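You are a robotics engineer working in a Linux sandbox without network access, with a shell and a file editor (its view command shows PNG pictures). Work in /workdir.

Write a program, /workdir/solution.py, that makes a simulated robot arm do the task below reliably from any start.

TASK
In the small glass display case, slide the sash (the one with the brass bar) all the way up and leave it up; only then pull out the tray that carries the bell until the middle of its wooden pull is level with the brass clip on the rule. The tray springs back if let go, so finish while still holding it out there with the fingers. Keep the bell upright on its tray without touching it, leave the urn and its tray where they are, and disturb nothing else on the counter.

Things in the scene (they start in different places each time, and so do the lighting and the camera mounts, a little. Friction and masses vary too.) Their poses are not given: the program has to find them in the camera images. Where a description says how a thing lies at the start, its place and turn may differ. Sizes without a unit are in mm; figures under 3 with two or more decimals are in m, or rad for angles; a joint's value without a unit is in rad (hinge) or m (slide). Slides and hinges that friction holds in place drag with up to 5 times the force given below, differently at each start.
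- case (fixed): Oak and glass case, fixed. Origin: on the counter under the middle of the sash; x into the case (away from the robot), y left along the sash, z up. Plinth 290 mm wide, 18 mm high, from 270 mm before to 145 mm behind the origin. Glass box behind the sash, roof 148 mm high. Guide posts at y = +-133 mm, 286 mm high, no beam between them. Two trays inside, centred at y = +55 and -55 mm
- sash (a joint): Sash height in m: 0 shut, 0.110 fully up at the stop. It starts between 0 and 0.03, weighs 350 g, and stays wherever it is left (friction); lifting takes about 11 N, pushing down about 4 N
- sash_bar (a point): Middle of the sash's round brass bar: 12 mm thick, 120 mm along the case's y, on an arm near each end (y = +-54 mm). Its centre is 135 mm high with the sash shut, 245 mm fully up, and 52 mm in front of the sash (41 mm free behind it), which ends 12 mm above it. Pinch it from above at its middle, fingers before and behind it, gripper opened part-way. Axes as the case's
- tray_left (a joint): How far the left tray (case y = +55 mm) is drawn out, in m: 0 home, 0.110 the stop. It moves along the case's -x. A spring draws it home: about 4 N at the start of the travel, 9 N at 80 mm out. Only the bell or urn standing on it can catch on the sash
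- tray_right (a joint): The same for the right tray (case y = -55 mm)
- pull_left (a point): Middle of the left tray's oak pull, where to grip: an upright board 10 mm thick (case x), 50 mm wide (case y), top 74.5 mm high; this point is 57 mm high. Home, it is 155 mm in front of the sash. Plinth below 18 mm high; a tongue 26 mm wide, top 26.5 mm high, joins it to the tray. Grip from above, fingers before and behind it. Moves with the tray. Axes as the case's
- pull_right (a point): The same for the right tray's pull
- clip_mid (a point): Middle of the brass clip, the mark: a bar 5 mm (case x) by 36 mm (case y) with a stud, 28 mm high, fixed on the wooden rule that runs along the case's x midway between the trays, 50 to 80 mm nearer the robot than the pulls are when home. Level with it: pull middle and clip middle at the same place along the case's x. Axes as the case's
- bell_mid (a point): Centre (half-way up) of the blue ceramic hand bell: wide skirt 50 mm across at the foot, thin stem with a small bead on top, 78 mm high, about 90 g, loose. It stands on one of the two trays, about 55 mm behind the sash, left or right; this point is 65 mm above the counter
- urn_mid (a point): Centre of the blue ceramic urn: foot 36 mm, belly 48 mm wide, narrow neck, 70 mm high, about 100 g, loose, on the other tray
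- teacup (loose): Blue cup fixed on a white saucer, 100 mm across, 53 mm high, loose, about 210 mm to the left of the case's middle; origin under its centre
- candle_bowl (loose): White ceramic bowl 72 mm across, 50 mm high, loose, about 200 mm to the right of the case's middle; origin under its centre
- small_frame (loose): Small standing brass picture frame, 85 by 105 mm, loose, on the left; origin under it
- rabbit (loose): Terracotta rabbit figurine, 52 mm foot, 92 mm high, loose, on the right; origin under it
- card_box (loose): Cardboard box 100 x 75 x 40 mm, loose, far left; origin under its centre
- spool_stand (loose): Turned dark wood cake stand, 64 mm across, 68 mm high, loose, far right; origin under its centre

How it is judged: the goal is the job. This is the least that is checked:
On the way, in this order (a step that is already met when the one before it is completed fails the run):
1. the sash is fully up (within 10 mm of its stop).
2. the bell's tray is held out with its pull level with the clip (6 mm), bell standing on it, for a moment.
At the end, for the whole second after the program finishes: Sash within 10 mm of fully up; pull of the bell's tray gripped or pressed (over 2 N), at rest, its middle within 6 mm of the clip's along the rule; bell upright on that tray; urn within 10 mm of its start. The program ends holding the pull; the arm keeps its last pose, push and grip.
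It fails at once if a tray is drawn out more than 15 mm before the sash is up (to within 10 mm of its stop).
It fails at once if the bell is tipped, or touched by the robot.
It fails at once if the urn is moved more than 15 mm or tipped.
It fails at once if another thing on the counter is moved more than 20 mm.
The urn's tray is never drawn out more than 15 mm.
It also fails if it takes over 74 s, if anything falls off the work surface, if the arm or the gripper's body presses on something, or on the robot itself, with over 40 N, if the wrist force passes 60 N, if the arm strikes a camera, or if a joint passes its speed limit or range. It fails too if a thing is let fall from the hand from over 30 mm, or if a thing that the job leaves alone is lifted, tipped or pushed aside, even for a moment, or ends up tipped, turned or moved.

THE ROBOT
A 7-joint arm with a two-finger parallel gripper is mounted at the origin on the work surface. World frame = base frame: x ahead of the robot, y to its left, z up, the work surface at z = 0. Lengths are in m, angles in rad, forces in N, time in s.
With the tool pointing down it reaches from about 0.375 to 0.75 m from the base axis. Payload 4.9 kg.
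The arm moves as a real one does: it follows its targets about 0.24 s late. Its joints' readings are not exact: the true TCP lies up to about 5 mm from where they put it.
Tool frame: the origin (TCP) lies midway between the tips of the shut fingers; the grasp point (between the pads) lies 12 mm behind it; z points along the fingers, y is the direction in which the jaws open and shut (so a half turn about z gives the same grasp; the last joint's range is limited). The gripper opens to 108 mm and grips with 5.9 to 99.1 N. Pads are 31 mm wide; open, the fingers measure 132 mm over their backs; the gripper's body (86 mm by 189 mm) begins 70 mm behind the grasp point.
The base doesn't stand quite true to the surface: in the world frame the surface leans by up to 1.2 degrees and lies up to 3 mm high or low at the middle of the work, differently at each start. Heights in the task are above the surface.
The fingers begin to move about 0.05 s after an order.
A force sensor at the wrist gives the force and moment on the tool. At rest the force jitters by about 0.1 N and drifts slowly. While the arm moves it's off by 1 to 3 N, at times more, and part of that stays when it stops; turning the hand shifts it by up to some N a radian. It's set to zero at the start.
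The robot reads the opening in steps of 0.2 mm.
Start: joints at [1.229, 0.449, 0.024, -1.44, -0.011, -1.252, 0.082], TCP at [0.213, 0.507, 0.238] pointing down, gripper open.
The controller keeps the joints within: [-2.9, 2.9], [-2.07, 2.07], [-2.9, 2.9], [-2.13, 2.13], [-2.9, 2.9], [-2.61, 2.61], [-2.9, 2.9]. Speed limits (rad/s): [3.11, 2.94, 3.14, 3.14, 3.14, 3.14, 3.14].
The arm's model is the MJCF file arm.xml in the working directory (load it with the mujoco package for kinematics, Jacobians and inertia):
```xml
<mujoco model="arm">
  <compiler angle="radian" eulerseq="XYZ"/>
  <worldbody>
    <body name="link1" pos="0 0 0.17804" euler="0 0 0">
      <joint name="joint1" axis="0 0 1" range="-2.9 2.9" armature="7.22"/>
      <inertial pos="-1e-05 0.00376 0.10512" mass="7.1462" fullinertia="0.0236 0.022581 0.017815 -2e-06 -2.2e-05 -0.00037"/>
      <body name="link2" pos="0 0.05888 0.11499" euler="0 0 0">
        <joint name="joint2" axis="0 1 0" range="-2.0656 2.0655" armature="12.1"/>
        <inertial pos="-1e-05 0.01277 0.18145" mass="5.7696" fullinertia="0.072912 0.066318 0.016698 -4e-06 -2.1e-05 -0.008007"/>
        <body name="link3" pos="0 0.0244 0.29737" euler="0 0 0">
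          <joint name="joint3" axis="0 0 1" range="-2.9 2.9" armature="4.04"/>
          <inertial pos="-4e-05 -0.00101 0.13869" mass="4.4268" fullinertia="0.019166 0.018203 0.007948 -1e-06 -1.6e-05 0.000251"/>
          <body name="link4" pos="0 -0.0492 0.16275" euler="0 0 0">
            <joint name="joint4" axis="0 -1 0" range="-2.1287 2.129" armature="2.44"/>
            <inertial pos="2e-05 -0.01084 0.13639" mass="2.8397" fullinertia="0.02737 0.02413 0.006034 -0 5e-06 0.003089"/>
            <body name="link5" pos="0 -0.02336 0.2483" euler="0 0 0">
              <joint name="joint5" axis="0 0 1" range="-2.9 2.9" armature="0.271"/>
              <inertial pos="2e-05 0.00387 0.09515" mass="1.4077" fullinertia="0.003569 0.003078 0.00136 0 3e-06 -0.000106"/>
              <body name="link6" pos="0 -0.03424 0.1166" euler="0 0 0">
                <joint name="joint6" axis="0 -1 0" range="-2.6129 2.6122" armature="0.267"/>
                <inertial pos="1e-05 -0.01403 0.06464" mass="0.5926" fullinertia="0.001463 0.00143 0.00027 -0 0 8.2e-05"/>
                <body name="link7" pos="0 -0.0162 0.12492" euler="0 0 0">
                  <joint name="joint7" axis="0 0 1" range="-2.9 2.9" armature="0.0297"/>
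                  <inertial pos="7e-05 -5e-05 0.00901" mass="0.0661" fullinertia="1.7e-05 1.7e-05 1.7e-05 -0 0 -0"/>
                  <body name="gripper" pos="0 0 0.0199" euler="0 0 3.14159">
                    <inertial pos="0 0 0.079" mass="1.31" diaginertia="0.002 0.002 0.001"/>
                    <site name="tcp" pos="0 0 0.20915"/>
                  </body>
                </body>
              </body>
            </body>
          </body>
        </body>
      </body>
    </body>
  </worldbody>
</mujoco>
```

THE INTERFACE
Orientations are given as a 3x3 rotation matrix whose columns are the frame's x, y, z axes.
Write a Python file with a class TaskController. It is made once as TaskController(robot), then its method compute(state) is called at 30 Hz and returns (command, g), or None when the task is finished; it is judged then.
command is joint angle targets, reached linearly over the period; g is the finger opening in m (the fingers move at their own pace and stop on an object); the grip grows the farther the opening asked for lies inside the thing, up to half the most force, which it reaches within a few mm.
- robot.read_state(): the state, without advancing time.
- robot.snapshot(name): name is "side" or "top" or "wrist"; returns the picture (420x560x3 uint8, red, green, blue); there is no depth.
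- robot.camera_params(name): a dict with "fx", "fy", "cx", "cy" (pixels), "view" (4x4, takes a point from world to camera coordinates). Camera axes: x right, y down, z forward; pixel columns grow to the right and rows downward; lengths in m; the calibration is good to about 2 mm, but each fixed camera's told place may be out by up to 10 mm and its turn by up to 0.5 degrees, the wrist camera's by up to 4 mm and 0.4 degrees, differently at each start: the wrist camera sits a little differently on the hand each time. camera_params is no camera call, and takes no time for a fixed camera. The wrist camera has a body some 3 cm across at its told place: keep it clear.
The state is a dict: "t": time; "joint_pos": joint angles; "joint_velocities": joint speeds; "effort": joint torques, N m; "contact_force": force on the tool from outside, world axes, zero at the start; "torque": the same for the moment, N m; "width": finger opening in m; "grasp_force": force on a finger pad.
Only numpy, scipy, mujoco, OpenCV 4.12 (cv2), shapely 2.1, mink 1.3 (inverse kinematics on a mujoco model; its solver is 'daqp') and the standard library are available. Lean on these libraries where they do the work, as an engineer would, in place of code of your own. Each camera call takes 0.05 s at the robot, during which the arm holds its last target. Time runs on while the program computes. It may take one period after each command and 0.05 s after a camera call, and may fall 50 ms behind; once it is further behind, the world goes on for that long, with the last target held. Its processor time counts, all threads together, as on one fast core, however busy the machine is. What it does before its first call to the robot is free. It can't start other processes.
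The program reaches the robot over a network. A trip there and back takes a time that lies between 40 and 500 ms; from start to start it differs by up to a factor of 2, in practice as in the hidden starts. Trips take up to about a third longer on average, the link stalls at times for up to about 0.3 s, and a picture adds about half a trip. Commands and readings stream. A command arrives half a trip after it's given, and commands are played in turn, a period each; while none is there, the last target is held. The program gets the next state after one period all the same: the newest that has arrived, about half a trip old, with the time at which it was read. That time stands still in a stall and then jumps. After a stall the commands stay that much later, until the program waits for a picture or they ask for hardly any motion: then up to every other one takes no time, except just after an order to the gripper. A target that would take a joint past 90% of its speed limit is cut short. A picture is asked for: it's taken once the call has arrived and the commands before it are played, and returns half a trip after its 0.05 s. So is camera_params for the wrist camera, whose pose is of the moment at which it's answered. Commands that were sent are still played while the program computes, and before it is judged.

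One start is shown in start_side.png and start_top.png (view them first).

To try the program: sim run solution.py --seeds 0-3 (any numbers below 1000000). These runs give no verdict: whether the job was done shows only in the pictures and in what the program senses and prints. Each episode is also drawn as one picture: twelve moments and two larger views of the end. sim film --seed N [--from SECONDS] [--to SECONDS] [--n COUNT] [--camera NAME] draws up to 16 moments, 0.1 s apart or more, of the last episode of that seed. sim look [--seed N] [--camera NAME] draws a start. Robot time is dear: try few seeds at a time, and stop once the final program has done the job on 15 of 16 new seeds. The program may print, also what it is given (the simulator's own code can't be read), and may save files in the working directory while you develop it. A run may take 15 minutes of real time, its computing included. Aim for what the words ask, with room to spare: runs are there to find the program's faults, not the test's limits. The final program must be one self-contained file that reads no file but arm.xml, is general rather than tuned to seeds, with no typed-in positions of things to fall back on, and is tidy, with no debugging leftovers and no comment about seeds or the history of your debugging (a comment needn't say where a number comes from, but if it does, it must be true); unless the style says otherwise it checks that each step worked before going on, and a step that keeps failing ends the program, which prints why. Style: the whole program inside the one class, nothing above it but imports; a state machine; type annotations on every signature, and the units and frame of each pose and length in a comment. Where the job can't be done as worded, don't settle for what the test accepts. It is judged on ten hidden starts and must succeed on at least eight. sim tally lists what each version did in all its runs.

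View /workdir/start_side.png

View /workdir/start_top.png

```bash
cd /workdir; ls -la; sim --help; sim run --help; sim look --help; sim film --help; nproc; python -V
```

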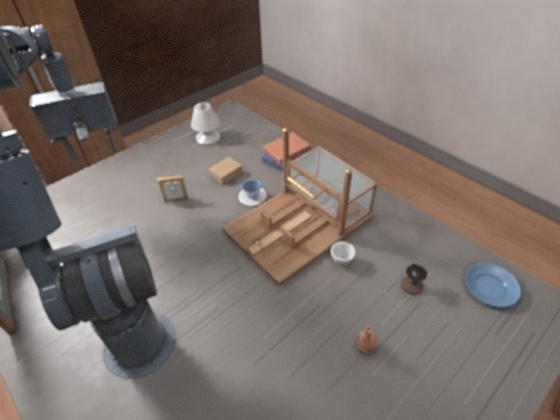

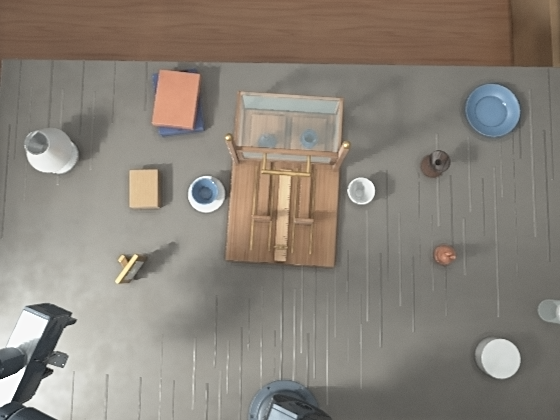

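```text
total 592
drwxr-xr-x  3 agent agent   4096 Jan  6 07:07 .
drwxr-xr-x 23 root  root    4096 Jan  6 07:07 ..
-rw-r--r--  1 agent agent   2417 Jan  1  1970 arm.xml
drwxr-xr-x  2 agent agent   4096 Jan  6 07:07 pics
-rw-r--r--  1 agent agent 304346 Jan  1  1970 start_side.png
-rw-r--r--  1 agent agent 282403 Jan  1  1970 start_top.png
usage: sim [-h] {run,look,film,tally} ...

positional arguments:
  {run,look,film,tally}

options:
  -h, --help            show this help message and exit
usage: sim run [-h] [--seeds SEEDS] [--film] program

positional arguments:
  program

options:
  -h, --help     show this help message and exit
  --seeds SEEDS
  --film
usage: sim look [-h] [--seed SEED] [--camera CAMERA]

options:
  -h, --help       show this help message and exit
  --seed SEED
  --camera CAMERA
usage: sim film [-h] [--seed SEED] [--from START] [--to STOP] [--n N]
                [--camera CAMERA]

options:
  -h, --help       show this help message and exit
  --seed SEED
  --from START
  --to STOP
  --n N
  --camera CAMERA
4
Python 3.13.15
```

```bash
cd /workdir; for s in 0 1 2 3; do for c in top side wrist; do sim look --seed $s --camera $c; done; done; ls pics; sim tally
```

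```text
picture: /workdir/pics/look_1.png
picture: /workdir/pics/look_2.png
picture: /workdir/pics/look_3.png
picture: /workdir/pics/look_4.png
picture: /workdir/pics/look_5.png
picture: /workdir/pics/look_6.png
picture: /workdir/pics/look_7.png
picture: /workdir/pics/look_8.png
picture: /workdir/pics/look_9.png
picture: /workdir/pics/look_10.png
picture: /workdir/pics/look_11.png
picture: /workdir/pics/look_12.png
look_1.png
look_10.png
look_11.png
look_12.png
look_2.png
look_3.png
look_4.png
look_5.png
look_6.png
look_7.png
look_8.png
look_9.png
no runs yet
```

```bash
cd /workdir; python -c "
import cv2,numpy as np
im=[cv2.imread(f'pics/look_{i}.png') for i in range(1,13)]
print([i.shape for i in im])
cv2.imwrite('m.png',np.vstack([np.hstack(im[3*k:3*k+3]) for k in range(4)]))
a=cv2.imread('start_top.png');b=cv2.imread('start_side.png')
cv2.imwrite('z.png',np.hstack([cv2.resize(a[80:280,190:390],None,fx=4,fy=4,interpolation=cv2.INTER_CUBIC),cv2.resize(b[100:300,200:400],None,fx=4,fy=4,interpolation=cv2.INTER_CUBIC)]))
"
```

View /workdir/m.png

View /workdir/z.png

```text
[(420, 560, 3), (420, 560, 3), (420, 560, 3), (420, 560, 3), (420, 560, 3), (420, 560, 3), (420, 560, 3), (420, 560, 3), (420, 560, 3), (420, 560, 3), (420, 560, 3), (420, 560, 3)]
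```

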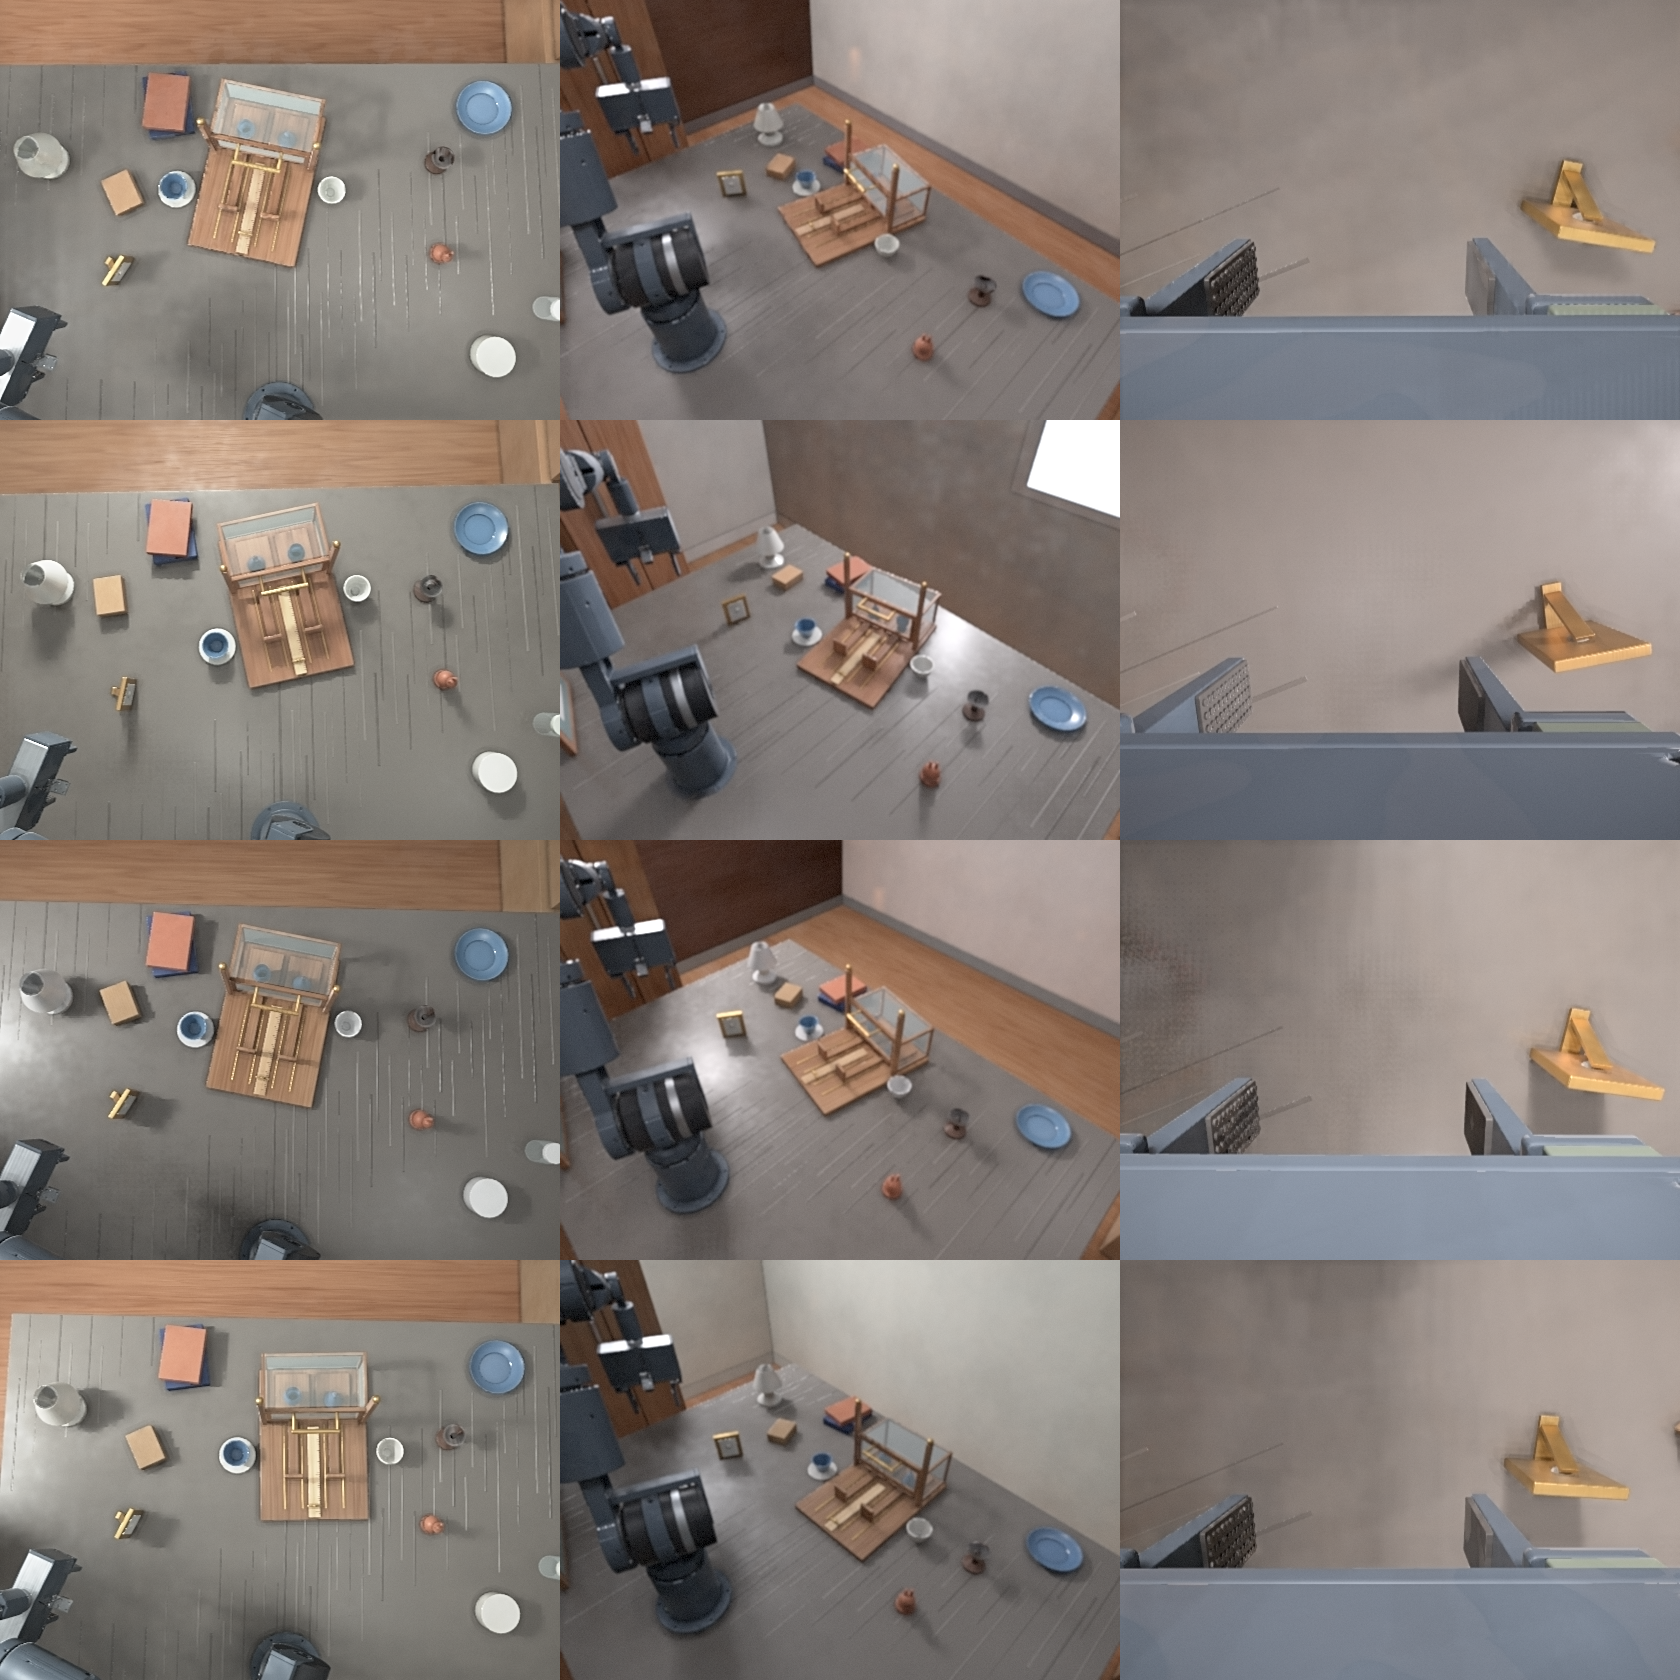

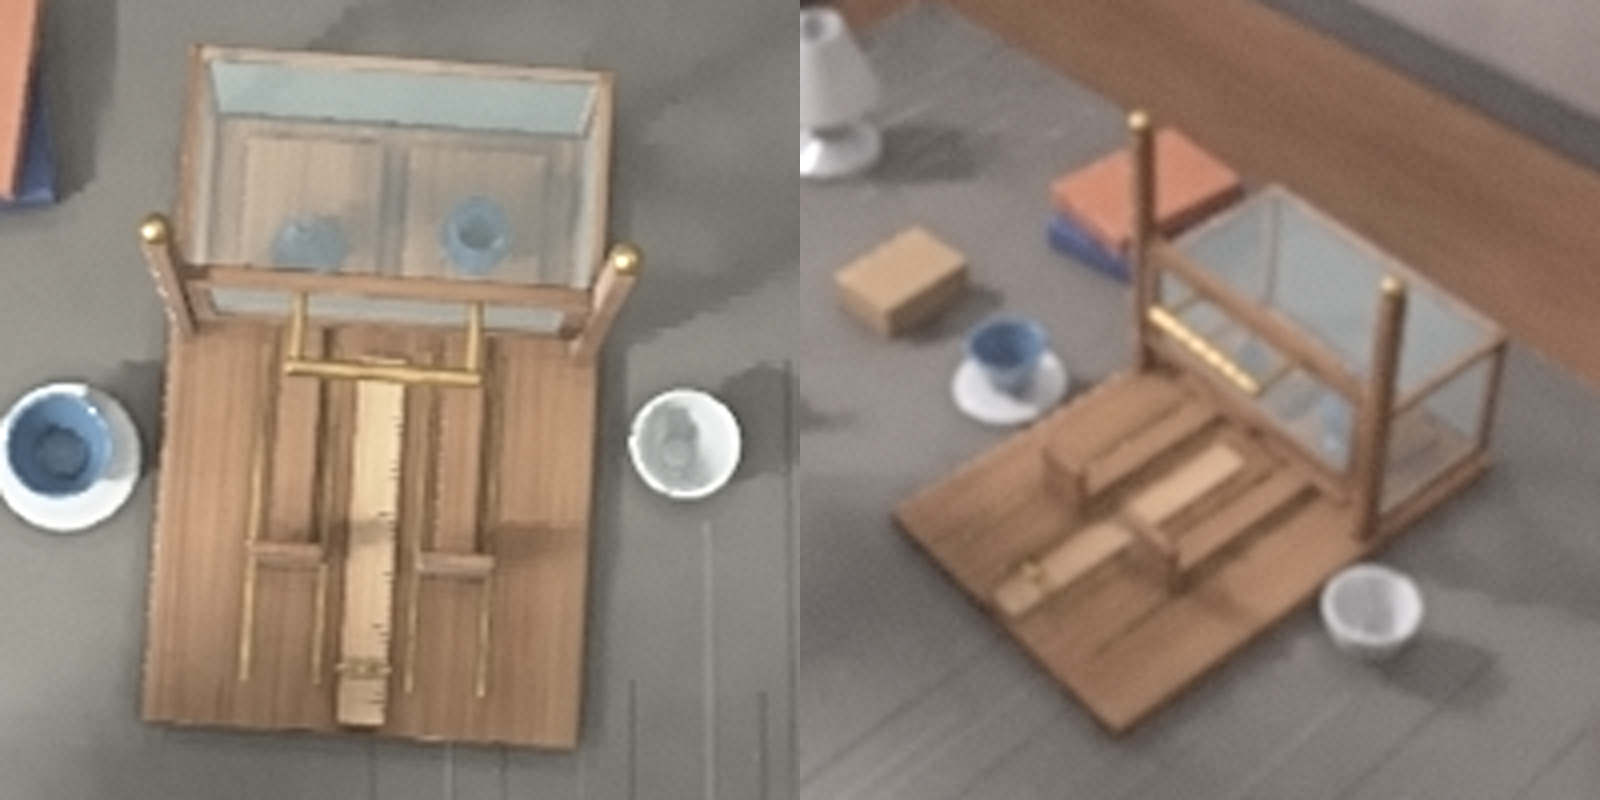

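```bash
cd /workdir; mkdir -p d; cat > probe.py <<'E'
import numpy as np, mujoco, pickle, time
class TaskController:
    def __init__(s, robot):
        s.r=robot
    def compute(s, st):
        np.set_printoptions(precision=4,suppress=True)
        m=mujoco.MjModel.from_xml_path('arm.xml'); d=mujoco.MjData(m)
        d.qpos[:]=st['joint_pos']; mujoco.mj_forward(m,d)
        T=np.eye(4);T[:3,:3]=d.site_xmat[0].reshape(3,3);T[:3,3]=d.site_xpos[0]
        print(st); print(T)
        o={}
        for c in ['top','side','wrist']:
            p=s.r.camera_params(c); o[c]=(s.r.snapshot(c),p)
            print(c,s.r.read_state()['t'],{k:v for k,v in p.items() if k!='view'}); print(np.linalg.inv(p['view']))
        print(np.linalg.inv(T)@np.linalg.inv(p['view']))
        pickle.dump(o,open('d/probe_%d.pkl'%(time.time()*10%1e6),'wb'))
        return None
E
sim run probe.py --seeds 0-1; ls d
```

```text
seed 0: ran (2.38 s)
  peaks (forces smoothed over 0.04 s; joint_speed as a share of its limit): {'wrist_N': 0.03, 'joint_speed': 0.0}
  printed:
    {'t': 0.0, 'joint_pos': array([ 1.2292,  0.4499,  0.0244, -1.4402, -0.0111, -1.2523,  0.0816]), 'joint_velocities': array([-0.0015, -0.0005, -0.0013, -0.    ,  0.0004,  0.0027,  0.0004]), 'effort': array([ -0.1346, -40.3917,  -2.1335,  16.384 ,  -0.8554,  -0.0311,
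             0.0429]), 'contact_force': array([0., 0., 0.]), 'torque': array([-0.0035, -0.0022, -0.0052]), 'grasp_force': 0.0, 'width': 0.107492}
    [[ 0.3874  0.9219 -0.0003  0.213 ]
     [ 0.9219 -0.3874 -0.0007  0.507 ]
     [-0.0008 -0.     -1.      0.2381]
     [ 0.      0.      0.      1.    ]]
    top 0.2167 {'fx': 563.7533763589288, 'fy': 563.7533763589288, 'cx': 282.08901802611746, 'cy': 208.6984363068804}
    [[-0.0102 -0.9932  0.1162  0.3745]
     [-0.9999  0.0113  0.0089 -0.0219]
     [-0.0102 -0.1161 -0.9932  1.5183]
     [ 0.      0.      0.      1.    ]]
    side 0.5417 {'fx': 406.5733210936132, 'fy': 406.5733210936132, 'cx': 285.71500657840033, 'cy': 212.1022723135773}
    [[ 0.7417 -0.4668  0.4817 -0.0604]
     [-0.6707 -0.5104  0.5382 -0.6733]
     [-0.0054 -0.7222 -0.6916  0.9681]
     [ 0.      0.      0.      1.    ]]
    wrist 1.0 {'fx': 384.89151675834745, 'fy': 384.89151675834745, 'cx': 279.56345217102717, 'cy': 212.27281984892736}
    [[ 0.9218 -0.3766 -0.0917  0.259 ]
     [-0.3876 -0.8957 -0.2181  0.5649]
     [ 0.      0.2366 -0.9716  0.4259]
     [ 0.      0.      0.      1.    ]]
    [[-0.0003 -0.9718 -0.2358  0.071 ]
     [ 1.     -0.0003  0.      0.0199]
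     [-0.0001 -0.2358  0.9718 -0.1879]
     [ 0.      0.      0.      1.    ]]
seed 1: ran (2.31 s)
  peaks (forces smoothed over 0.04 s; joint_speed as a share of its limit): {'wrist_N': 0.05, 'joint_speed': 0.0}
  printed:
    {'t': 0.0, 'joint_pos': array([ 1.2292,  0.4499,  0.0244, -1.4406, -0.011 , -1.2523,  0.0816]), 'joint_velocities': array([-0.0014, -0.0001,  0.0015,  0.0011,  0.001 ,  0.0014,  0.0005]), 'effort': array([ -0.7173, -39.6047,  -2.236 ,  14.896 ,  -0.856 ,   0.0432,
             0.042 ]), 'contact_force': array([0., 0., 0.]), 'torque': array([ 0.0052, -0.0118,  0.0035]), 'grasp_force': 0.0, 'width': 0.107492}
    [[ 0.3874  0.9219 -0.0004  0.2129]
     [ 0.9219 -0.3874 -0.001   0.5069]
     [-0.0011 -0.     -1.      0.238 ]
     [ 0.      0.      0.      1.    ]]
    top 0.2083 {'fx': 563.7533763589288, 'fy': 563.7533763589288, 'cx': 282.08901802611746, 'cy': 208.6984363068804}
    [[-0.02   -0.994   0.1077  0.3769]
     [-0.9998  0.0205  0.003   0.0088]
     [-0.0052 -0.1076 -0.9942  1.5362]
     [ 0.      0.      0.      1.    ]]
    side 0.4333 {'fx': 406.5733210936132, 'fy': 406.5733210936132, 'cx': 285.71500657840033, 'cy': 212.1022723135773}
    [[ 0.7228 -0.5091  0.4673 -0.0446]
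     [-0.6904 -0.5013  0.5216 -0.6475]
     [-0.0313 -0.6996 -0.7138  0.9978]
     [ 0.      0.      0.      1.    ]]
    wrist 0.9333 {'fx': 384.89151675834745, 'fy': 384.89151675834745, 'cx': 279.56345217102717, 'cy': 212.27281984892736}
    [[ 0.9218 -0.3766 -0.0918  0.2589]
     [-0.3876 -0.8956 -0.2184  0.5648]
     [ 0.0001  0.2369 -0.9715  0.4258]
     [ 0.      0.      0.      1.    ]]
    [[-0.0003 -0.9718 -0.2358  0.071 ]
     [ 1.     -0.0003  0.      0.0199]
     [-0.0001 -0.2358  0.9718 -0.1879]
     [ 0.      0.      0.      1.    ]]
2 run
probe_193404.pkl
```

```bash
cd /workdir; cat > base.py <<'E'
import cv2
import mink
import mujoco
import numpy as np
import pickle
from scipy.spatial.transform import Rotation

class TaskController:
    DT=1/30
    def __init__(self, robot):
        self.robot=robot
        self.model=mujoco.MjModel.from_xml_path('arm.xml')
        self.data=mujoco.MjData(self.model)
        self.config=mink.Configuration(self.model)
        self.tool_task=mink.FrameTask('tcp','site',1.0,0.5,lm_damping=1e-6)
        self.posture=mink.PostureTask(self.model,cost=np.array([0,0,1e-2,0,0,0,0.]))
        self.posture.set_target(np.zeros(7))
        self.limits=[mink.ConfigurationLimit(self.model)]
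        self.gen=self.run(); self.grip=0.04; self.q=None; self.shots=[]; self.log=[]
    def fk(self,q):
        self.data.qpos[:]=q; mujoco.mj_kinematics(self.model,self.data)
        return self.pose(self.data.site_xmat[0].reshape(3,3),self.data.site_xpos[0])
    @staticmethod
    def pose(R,p):
        T=np.eye(4);T[:3,:3]=R;T[:3,3]=p;return T
    def ik(self,T,q,n=3):
        self.config.update(q); self.tool_task.set_target(mink.SE3.from_matrix(T))
        for _ in range(n):
            v=mink.solve_ik(self.config,[self.tool_task,self.posture],1.0,'daqp',damping=1e-6,limits=self.limits)
            self.config.integrate_inplace(v,1.0)
        return self.config.q.copy()
    def move(self,T,dur):
        A=self.fk(self.q); rv=Rotation.from_matrix(T[:3,:3]@A[:3,:3].T).as_rotvec()
        n=int(dur/self.DT)
        for i in range(1,n+1):
            u=i/n;s=u**3*(10-15*u+6*u*u)
            self.q=self.ik(self.pose(Rotation.from_rotvec(rv*s).as_matrix()@A[:3,:3],A[:3,3]+s*(T[:3,3]-A[:3,3])),self.q)
            yield
    def wait(self,d):
        for _ in range(int(d/self.DT)): yield
    def tool(self,p,turn,lean=0.):
        R=Rotation.from_euler('y',-lean).as_matrix()@Rotation.from_euler('z',turn).as_matrix()@np.diag([1,-1,-1.])
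        return self.case@self.pose(R,p)
    def shot(self,name):
        yield from self.wait(0.6)
        im=self.robot.snapshot('wrist'); p=self.robot.camera_params('wrist')
        yield
        self.shots.append(dict(name=name,im=im,p=p,q=self.state['joint_pos'],T=self.fk(self.state['joint_pos']),cmd=self.fk(self.q),w=self.state['width']))
        print(name,round(self.state['t'],2),self.q.round(2),((self.shots[-1]['T']-self.shots[-1]['cmd'])[:3,3]*1e3).round(2),self.state['contact_force'].round(1),(np.linalg.inv(p['view']@self.shots[-1]['T'])[:3,3]*1e3).round(1))
    def coarse(self,im,p):
        K=np.array([[p['fx'],0,p['cx']],[0,p['fy'],p['cy']],[0,0,1]])
        lab=cv2.cvtColor(cv2.GaussianBlur(im,(0,0),0.8),cv2.COLOR_RGB2LAB).astype(np.float32)
        f=im.astype(np.float32); f=cv2.GaussianBlur(f,(0,0),0.8)
        warm=np.clip(((f[...,0]-f[...,2])/(f[...,0]+f[...,2]+1)-0.08)/0.08,0,1)
        res=0.003; best=(-9,)
        gx,gy=np.meshgrid(np.arange(-0.30,0.0,res),np.arange(-0.175,0.1751,res),indexing='ij')
        ins=(gx>-0.27)&(np.abs(gy)<0.145)
        tpl=np.where(ins,1/ins.sum(),-1/(~ins).sum()).astype(np.float32)
        for yaw in np.radians(np.arange(-35,35.1,1.5)):
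            C=self.pose(Rotation.from_euler('z',yaw).as_matrix(),[0.55,0,0.018])
            G=np.array([[0,res,-0.4],[res,0,-0.45],[0,0,0],[0,0,1]])
            H=K@(p['view']@C)[:3]@G
            w=cv2.warpPerspective(warm,H,(300,250),flags=cv2.INTER_LINEAR|cv2.WARP_INVERSE_MAP)
            _,v,_,l=cv2.minMaxLoc(cv2.matchTemplate(w,tpl,cv2.TM_CCORR))
            if v>best[0]:
                o=C@(G@[l[0],l[1],1]+[0.30,0.175,-0.018,0]); best=(v,self.pose(C[:3,:3],o[:3]),yaw)
        return best
    def compute(self,state):
        self.state=state
        if self.q is None: self.q=np.array(state['joint_pos'])
        self.log.append(np.r_[state['t'],self.fk(state['joint_pos'])[:3,3],self.fk(self.q)[:3,3],state['contact_force'],state['width'],state['grasp_force'],self.grip])
        try: next(self.gen)
        except StopIteration:
            pickle.dump(dict(shots=self.shots,case=self.case,top=self.top,log=np.array(self.log)),open('d/e_%d.pkl'%abs(self.top[1]['view'][0,3]*1e6),'wb')); print('d/e_%d.pkl'%abs(self.top[1]['view'][0,3]*1e6))
            return None
        return self.q.copy(),self.grip
    def run(self):
        self.top=(self.robot.snapshot('top'),self.robot.camera_params('top'))
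        v,self.case,yaw=self.coarse(*self.top); print(v,self.case[:3,3],np.degrees(yaw))
        A=self.fk(self.q);A[2,3]=0.33
        yield from self.move(A,0.8)
        h=np.pi/2
        yield from self.move(self.tool([-0.14,0,0.30],h),2.5); yield from self.shot('hiL')
        yield from self.move(self.tool([-0.14,0,0.30],0),1.5); yield from self.shot('hi0')
        yield from self.move(self.tool([-0.14,0,0.30],-h),1.5); yield from self.shot('hiR')
        yield from self.move(self.tool([-0.17,0,0.20],-h),1.5); yield from self.shot('midR')
        yield from self.move(self.tool([-0.20,0.055,0.11],-h),1.5); yield from self.shot('lowR')
        yield from self.move(self.tool([-0.13,0.055,0.13],-h,0.35),1.5); yield from self.shot('leanR')
        yield from self.move(self.tool([-0.13,0.0,0.33],-h),1.5)
        yield from self.move(self.tool([0.0,0.0,0.33],-h),1.5); yield from self.shot('overR')
E
sim run base.py --seeds 0-1
cat > mont.py <<'E'
import sys,pickle,cv2,numpy as np
ims=[]
for f in sys.argv[1:]:
    for s in pickle.load(open(f,'rb'))['shots']:
        i=s['im'][...,::-1].copy(); cv2.putText(i,s['name'],(5,410),0,0.6,(0,255,255)); ims.append(i)
while len(ims)%3: ims.append(ims[0]*0)
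cv2.imwrite('m.png',np.vstack([np.hstack(ims[k:k+3]) for k in range(0,len(ims),3)]))
E
python mont.py d/e_*.pkl
```

View /workdir/m.png

```text
seed 0: ran (23.77 s, 0.18 s of it while the program computed)
  peaks (forces smoothed over 0.04 s; joint_speed as a share of its limit): {'wrist_N': 0.95, 'joint_speed': 0.59}
  printed:
    0.8947821259498596 [0.6849082  0.04486398 0.        ] -12.5
    hiL 4.83 [ 0.21  0.43  0.   -1.3  -0.   -1.41 -1.14] [-0.03  0.05  0.01] [-0.8  0.4 -0.3] [  71.    19.9 -187.9]
    hi0 7.49 [ 0.21  0.43 -0.   -1.3   0.   -1.41  0.43] [-0.01  0.04 -0.01] [ 2.1 -2.6 -0.3] [  71.    19.9 -187.9]
    hiR 10.12 [ 0.21  0.43 -0.   -1.3   0.   -1.41  2.  ] [ 0. -0.  0.] [-0.8 -6.3 -0.2] [  71.    19.9 -187.9]
    midR 12.78 [ 0.23  0.44 -0.   -1.58  0.   -1.13  2.02] [ 0.01 -0.    0.01] [-0.6 -6.  -0.1] [  71.    19.9 -187.9]
    lowR 15.42 [ 0.35  0.53  0.   -1.71 -0.   -0.9   2.14] [0.01 0.05 0.01] [-1.  -6.4 -0.1] [  71.    19.9 -187.9]
    leanR 18.02 [ 0.4   0.46 -0.   -1.9  -0.4  -0.53  2.51] [ 0.01  0.02 -0.  ] [-1.  -6.6 -0.2] [  71.    20.  -187.9]
    overR 22.15 [ 0.12  0.79  0.   -0.6  -0.   -1.75  1.91] [-0.03 -0.04  0.07] [-0.8 -5.8 -0.4] [  71.    19.9 -187.9]
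    d/e_2678.pkl
seed 1: ran (23.28 s, 0.17 s of it while the program computed)
  peaks (forces smoothed over 0.04 s; joint_speed as a share of its limit): {'wrist_N': 0.89, 'joint_speed': 0.57}
  printed:
    0.9432108402252197 [0.67114576 0.01648349 0.        ] 11.5
    hiL 4.78 [ 0.05  0.39  0.   -1.36 -0.   -1.39 -1.72] [-0.03  0.05  0.01] [ 0.5  1.5 -0.3] [  71.    19.9 -187.9]
    hi0 7.38 [ 0.05  0.39 -0.   -1.36  0.   -1.39 -0.15] [-0.    0.05 -0.01] [-1.7  0.2  0.1] [  71.    19.9 -187.9]
    hiR 9.99 [ 0.05  0.39 -0.   -1.36  0.   -1.39  1.42] [0. 0. 0.] [-3.4  2.8  0.1] [  71.    19.9 -187.9]
    midR 12.56 [ 0.04  0.4  -0.   -1.64  0.   -1.11  1.41] [ 0.02 -0.    0.02] [-3.   2.2  0.2] [  71.    19.9 -187.9]
    lowR 15.12 [ 0.15  0.44 -0.   -1.88  0.   -0.83  1.52] [0.04 0.02 0.02] [-3.3  2.6  0.1] [  71.    19.9 -187.9]
    leanR 17.71 [ 0.14  0.35  0.   -2.01  0.05 -0.43  1.48] [-0. -0. -0.] [-3.8  2.6 -0.8] [  71.    19.9 -187.9]
    overR 21.82 [ 0.08  0.74  0.   -0.7  -0.   -1.71  1.45] [-0.02  0.    0.03] [-3.   2.6  0.1] [  71.    19.9 -187.9]
    d/e_24331.pkl
seed 0 drawn, picture: /workdir/pics/film_4_0.png
seed 1 drawn, picture: /workdir/pics/film_4_1.png
2 run
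```

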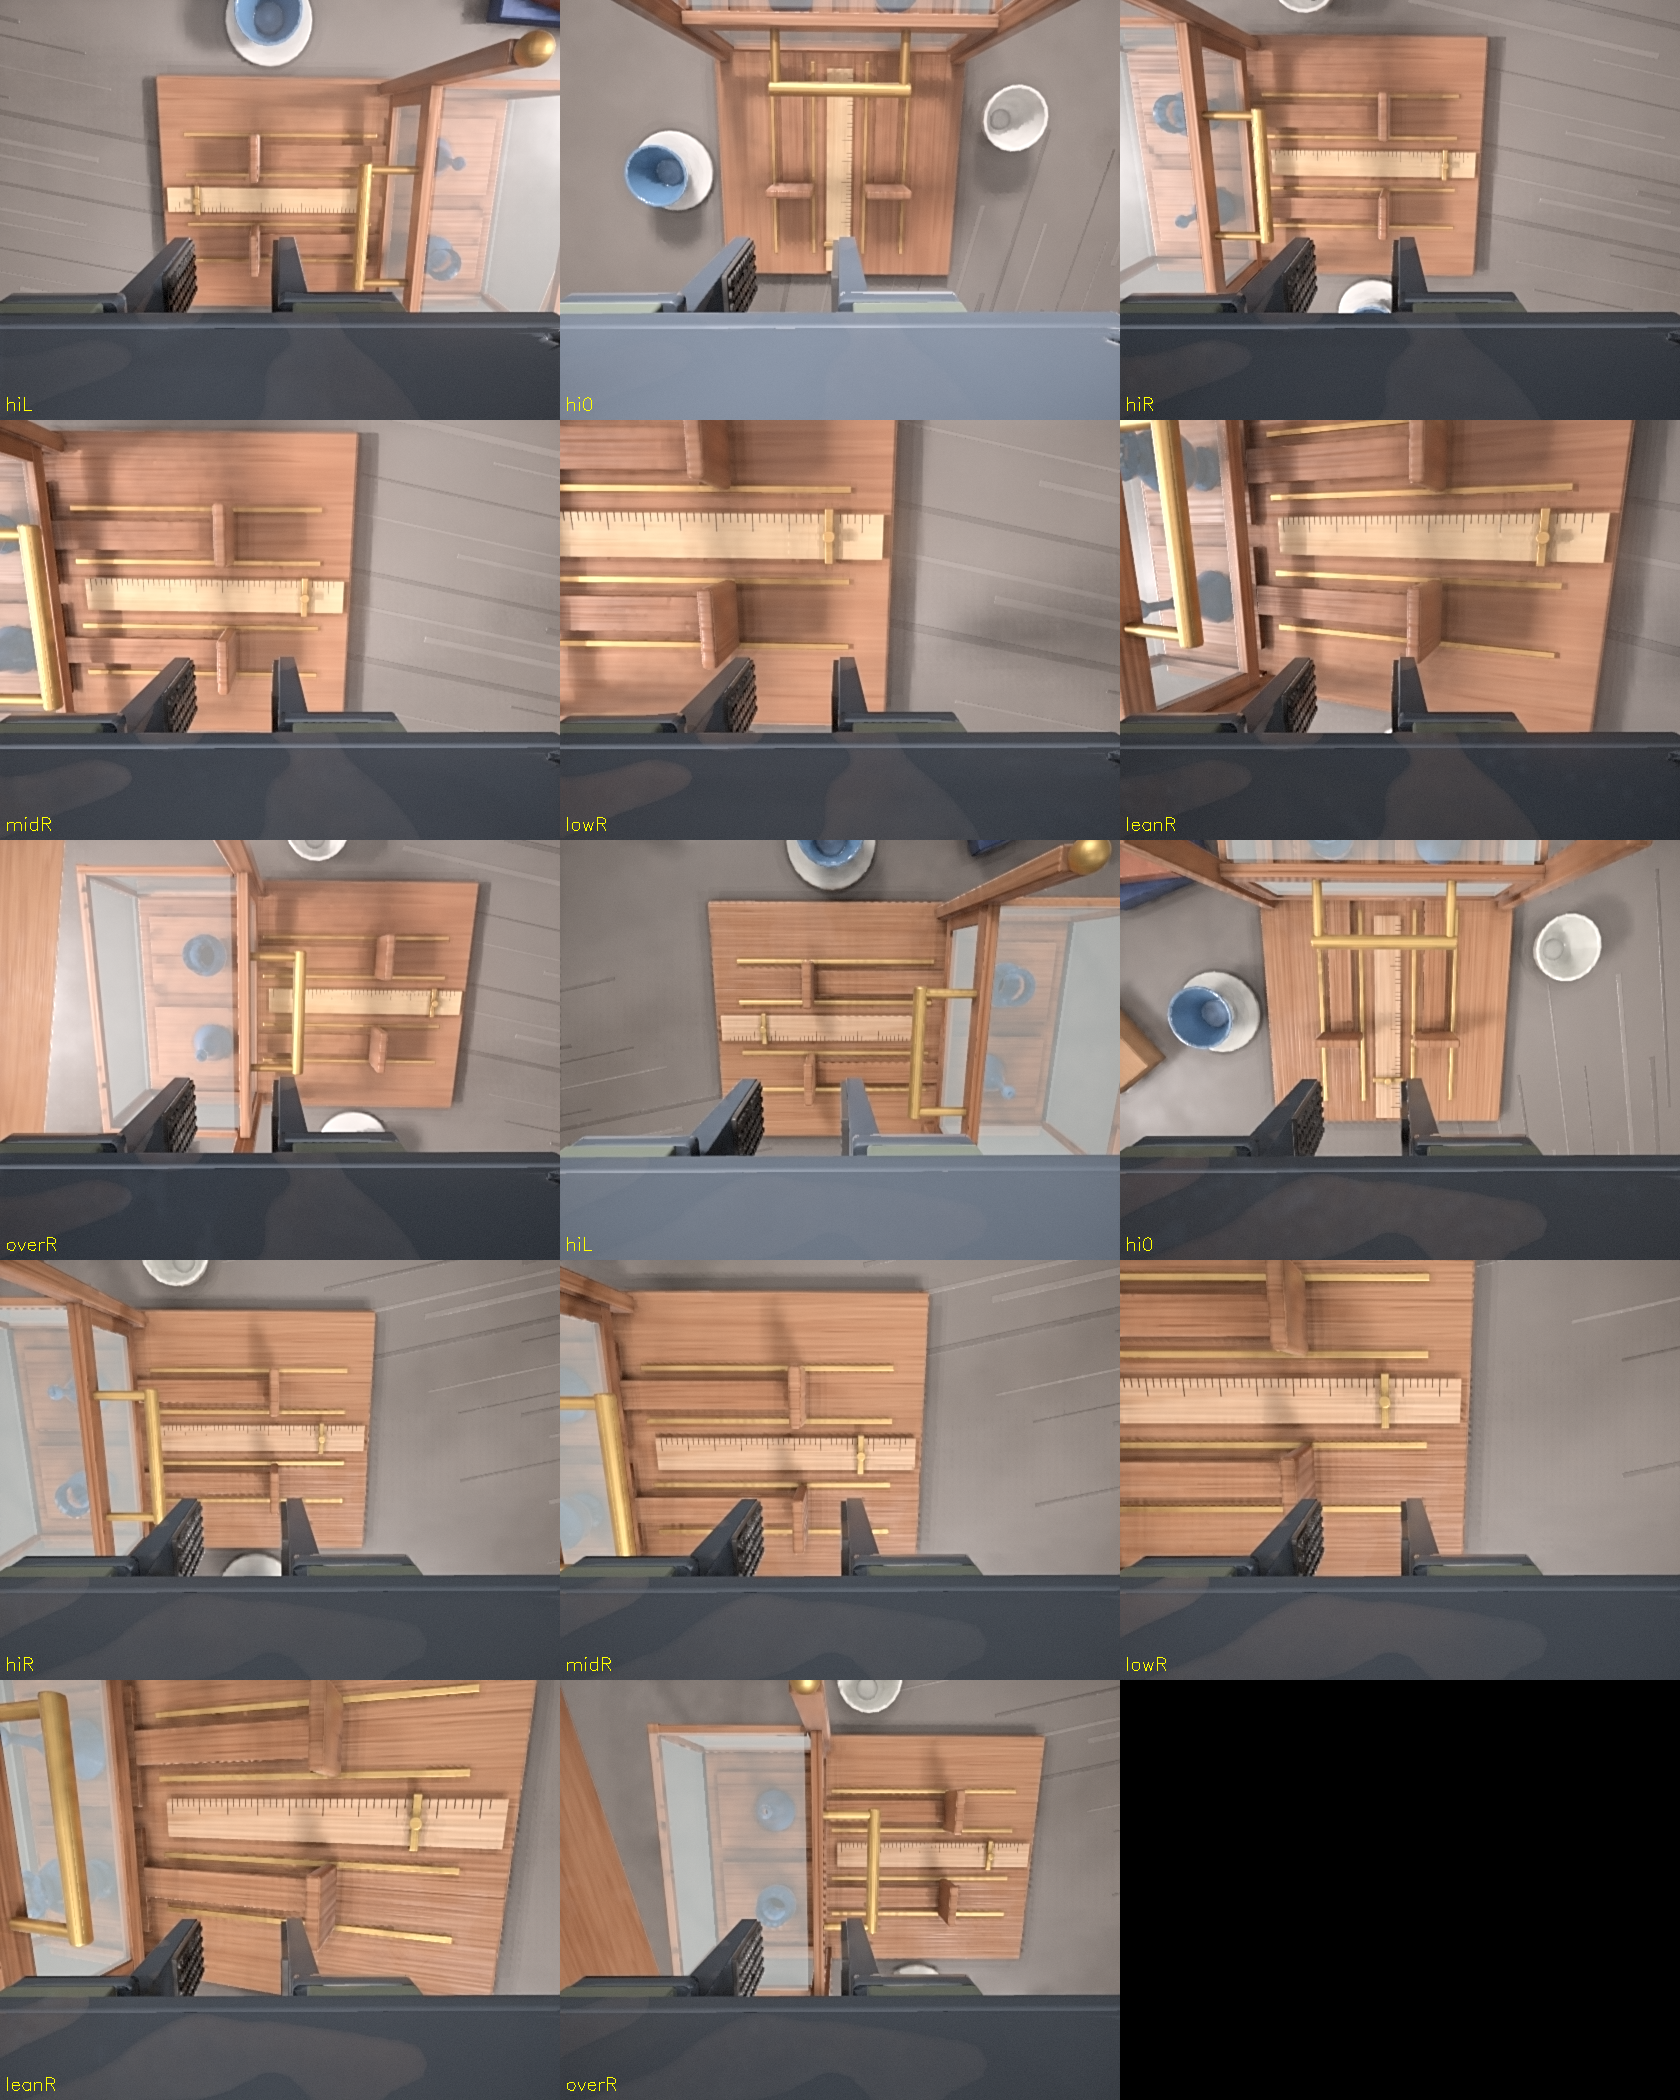

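View /workdir/pics/film_4_0.png

```bash
cd /workdir; python -c "
import pickle,cv2,numpy as np
r=[]
for f in ['d/e_2678.pkl','d/e_24331.pkl']:
    S=pickle.load(open(f,'rb'))['shots']; row=[]
    for k in (0,4):
        im=S[k]['im'][:320].astype(np.float32); R,G,B=im.transpose(2,0,1)
        a=np.clip((R-B)/(R+B+1)*600,0,255); b=np.clip((G-B)/(R+G+B+1)*1400,0,255); c=np.clip((2*G-R-B)/(R+G+B+1)*1200+128,0,255)
        r.append(np.hstack([a,b,c]))
cv2.imwrite('m.png',np.vstack(r))
"
```

View /workdir/m.png

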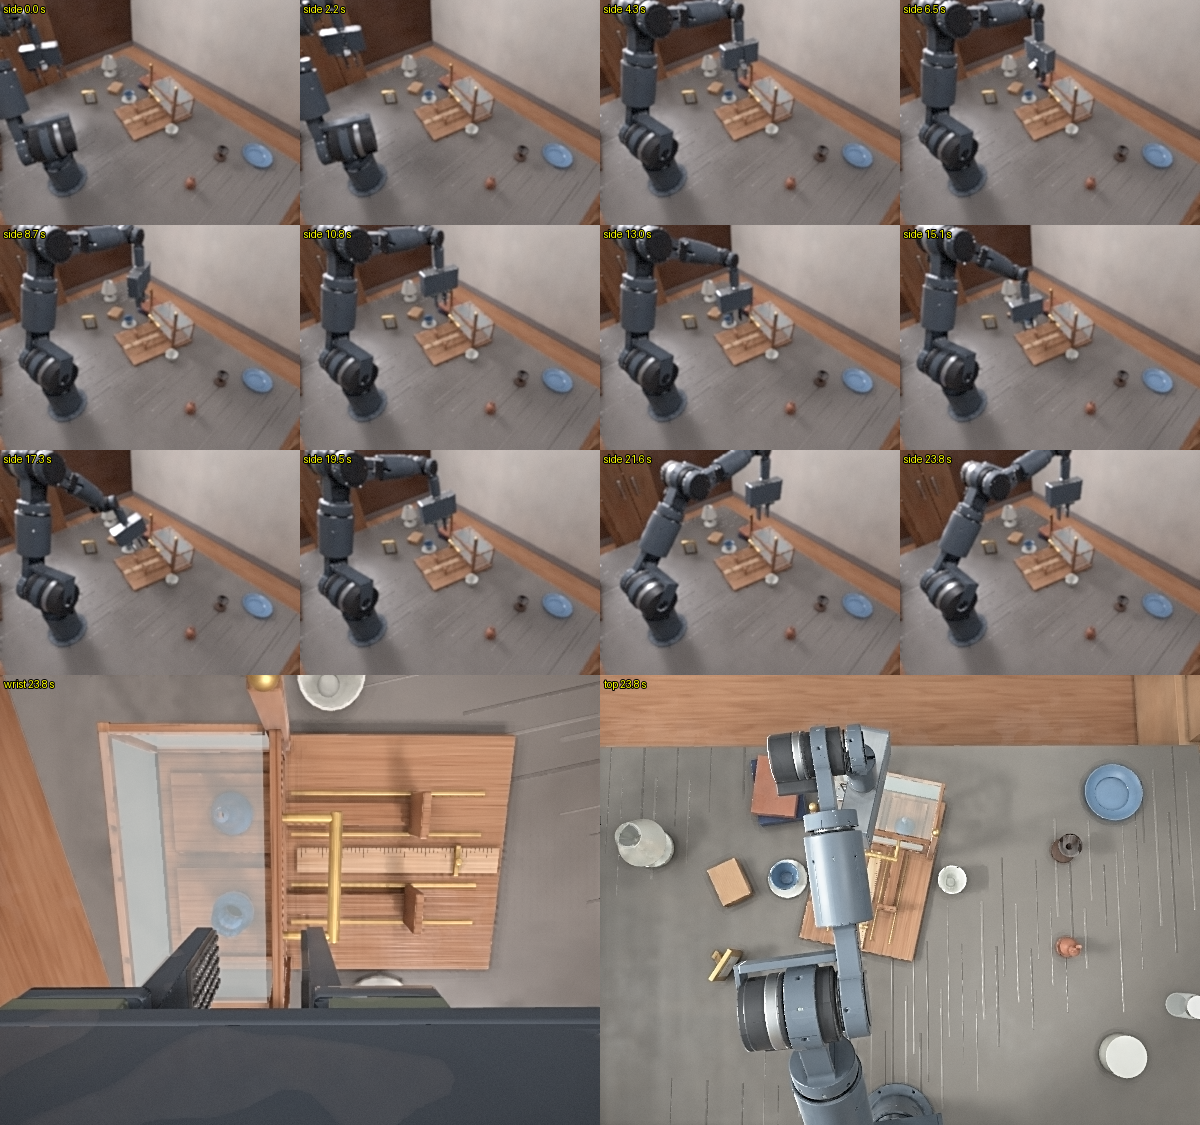

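```text
[ WARN:0@0.027] global loadsave.cpp:1063 imwrite_ Unsupported depth image for selected encoder is fallbacked to CV_8U.
```

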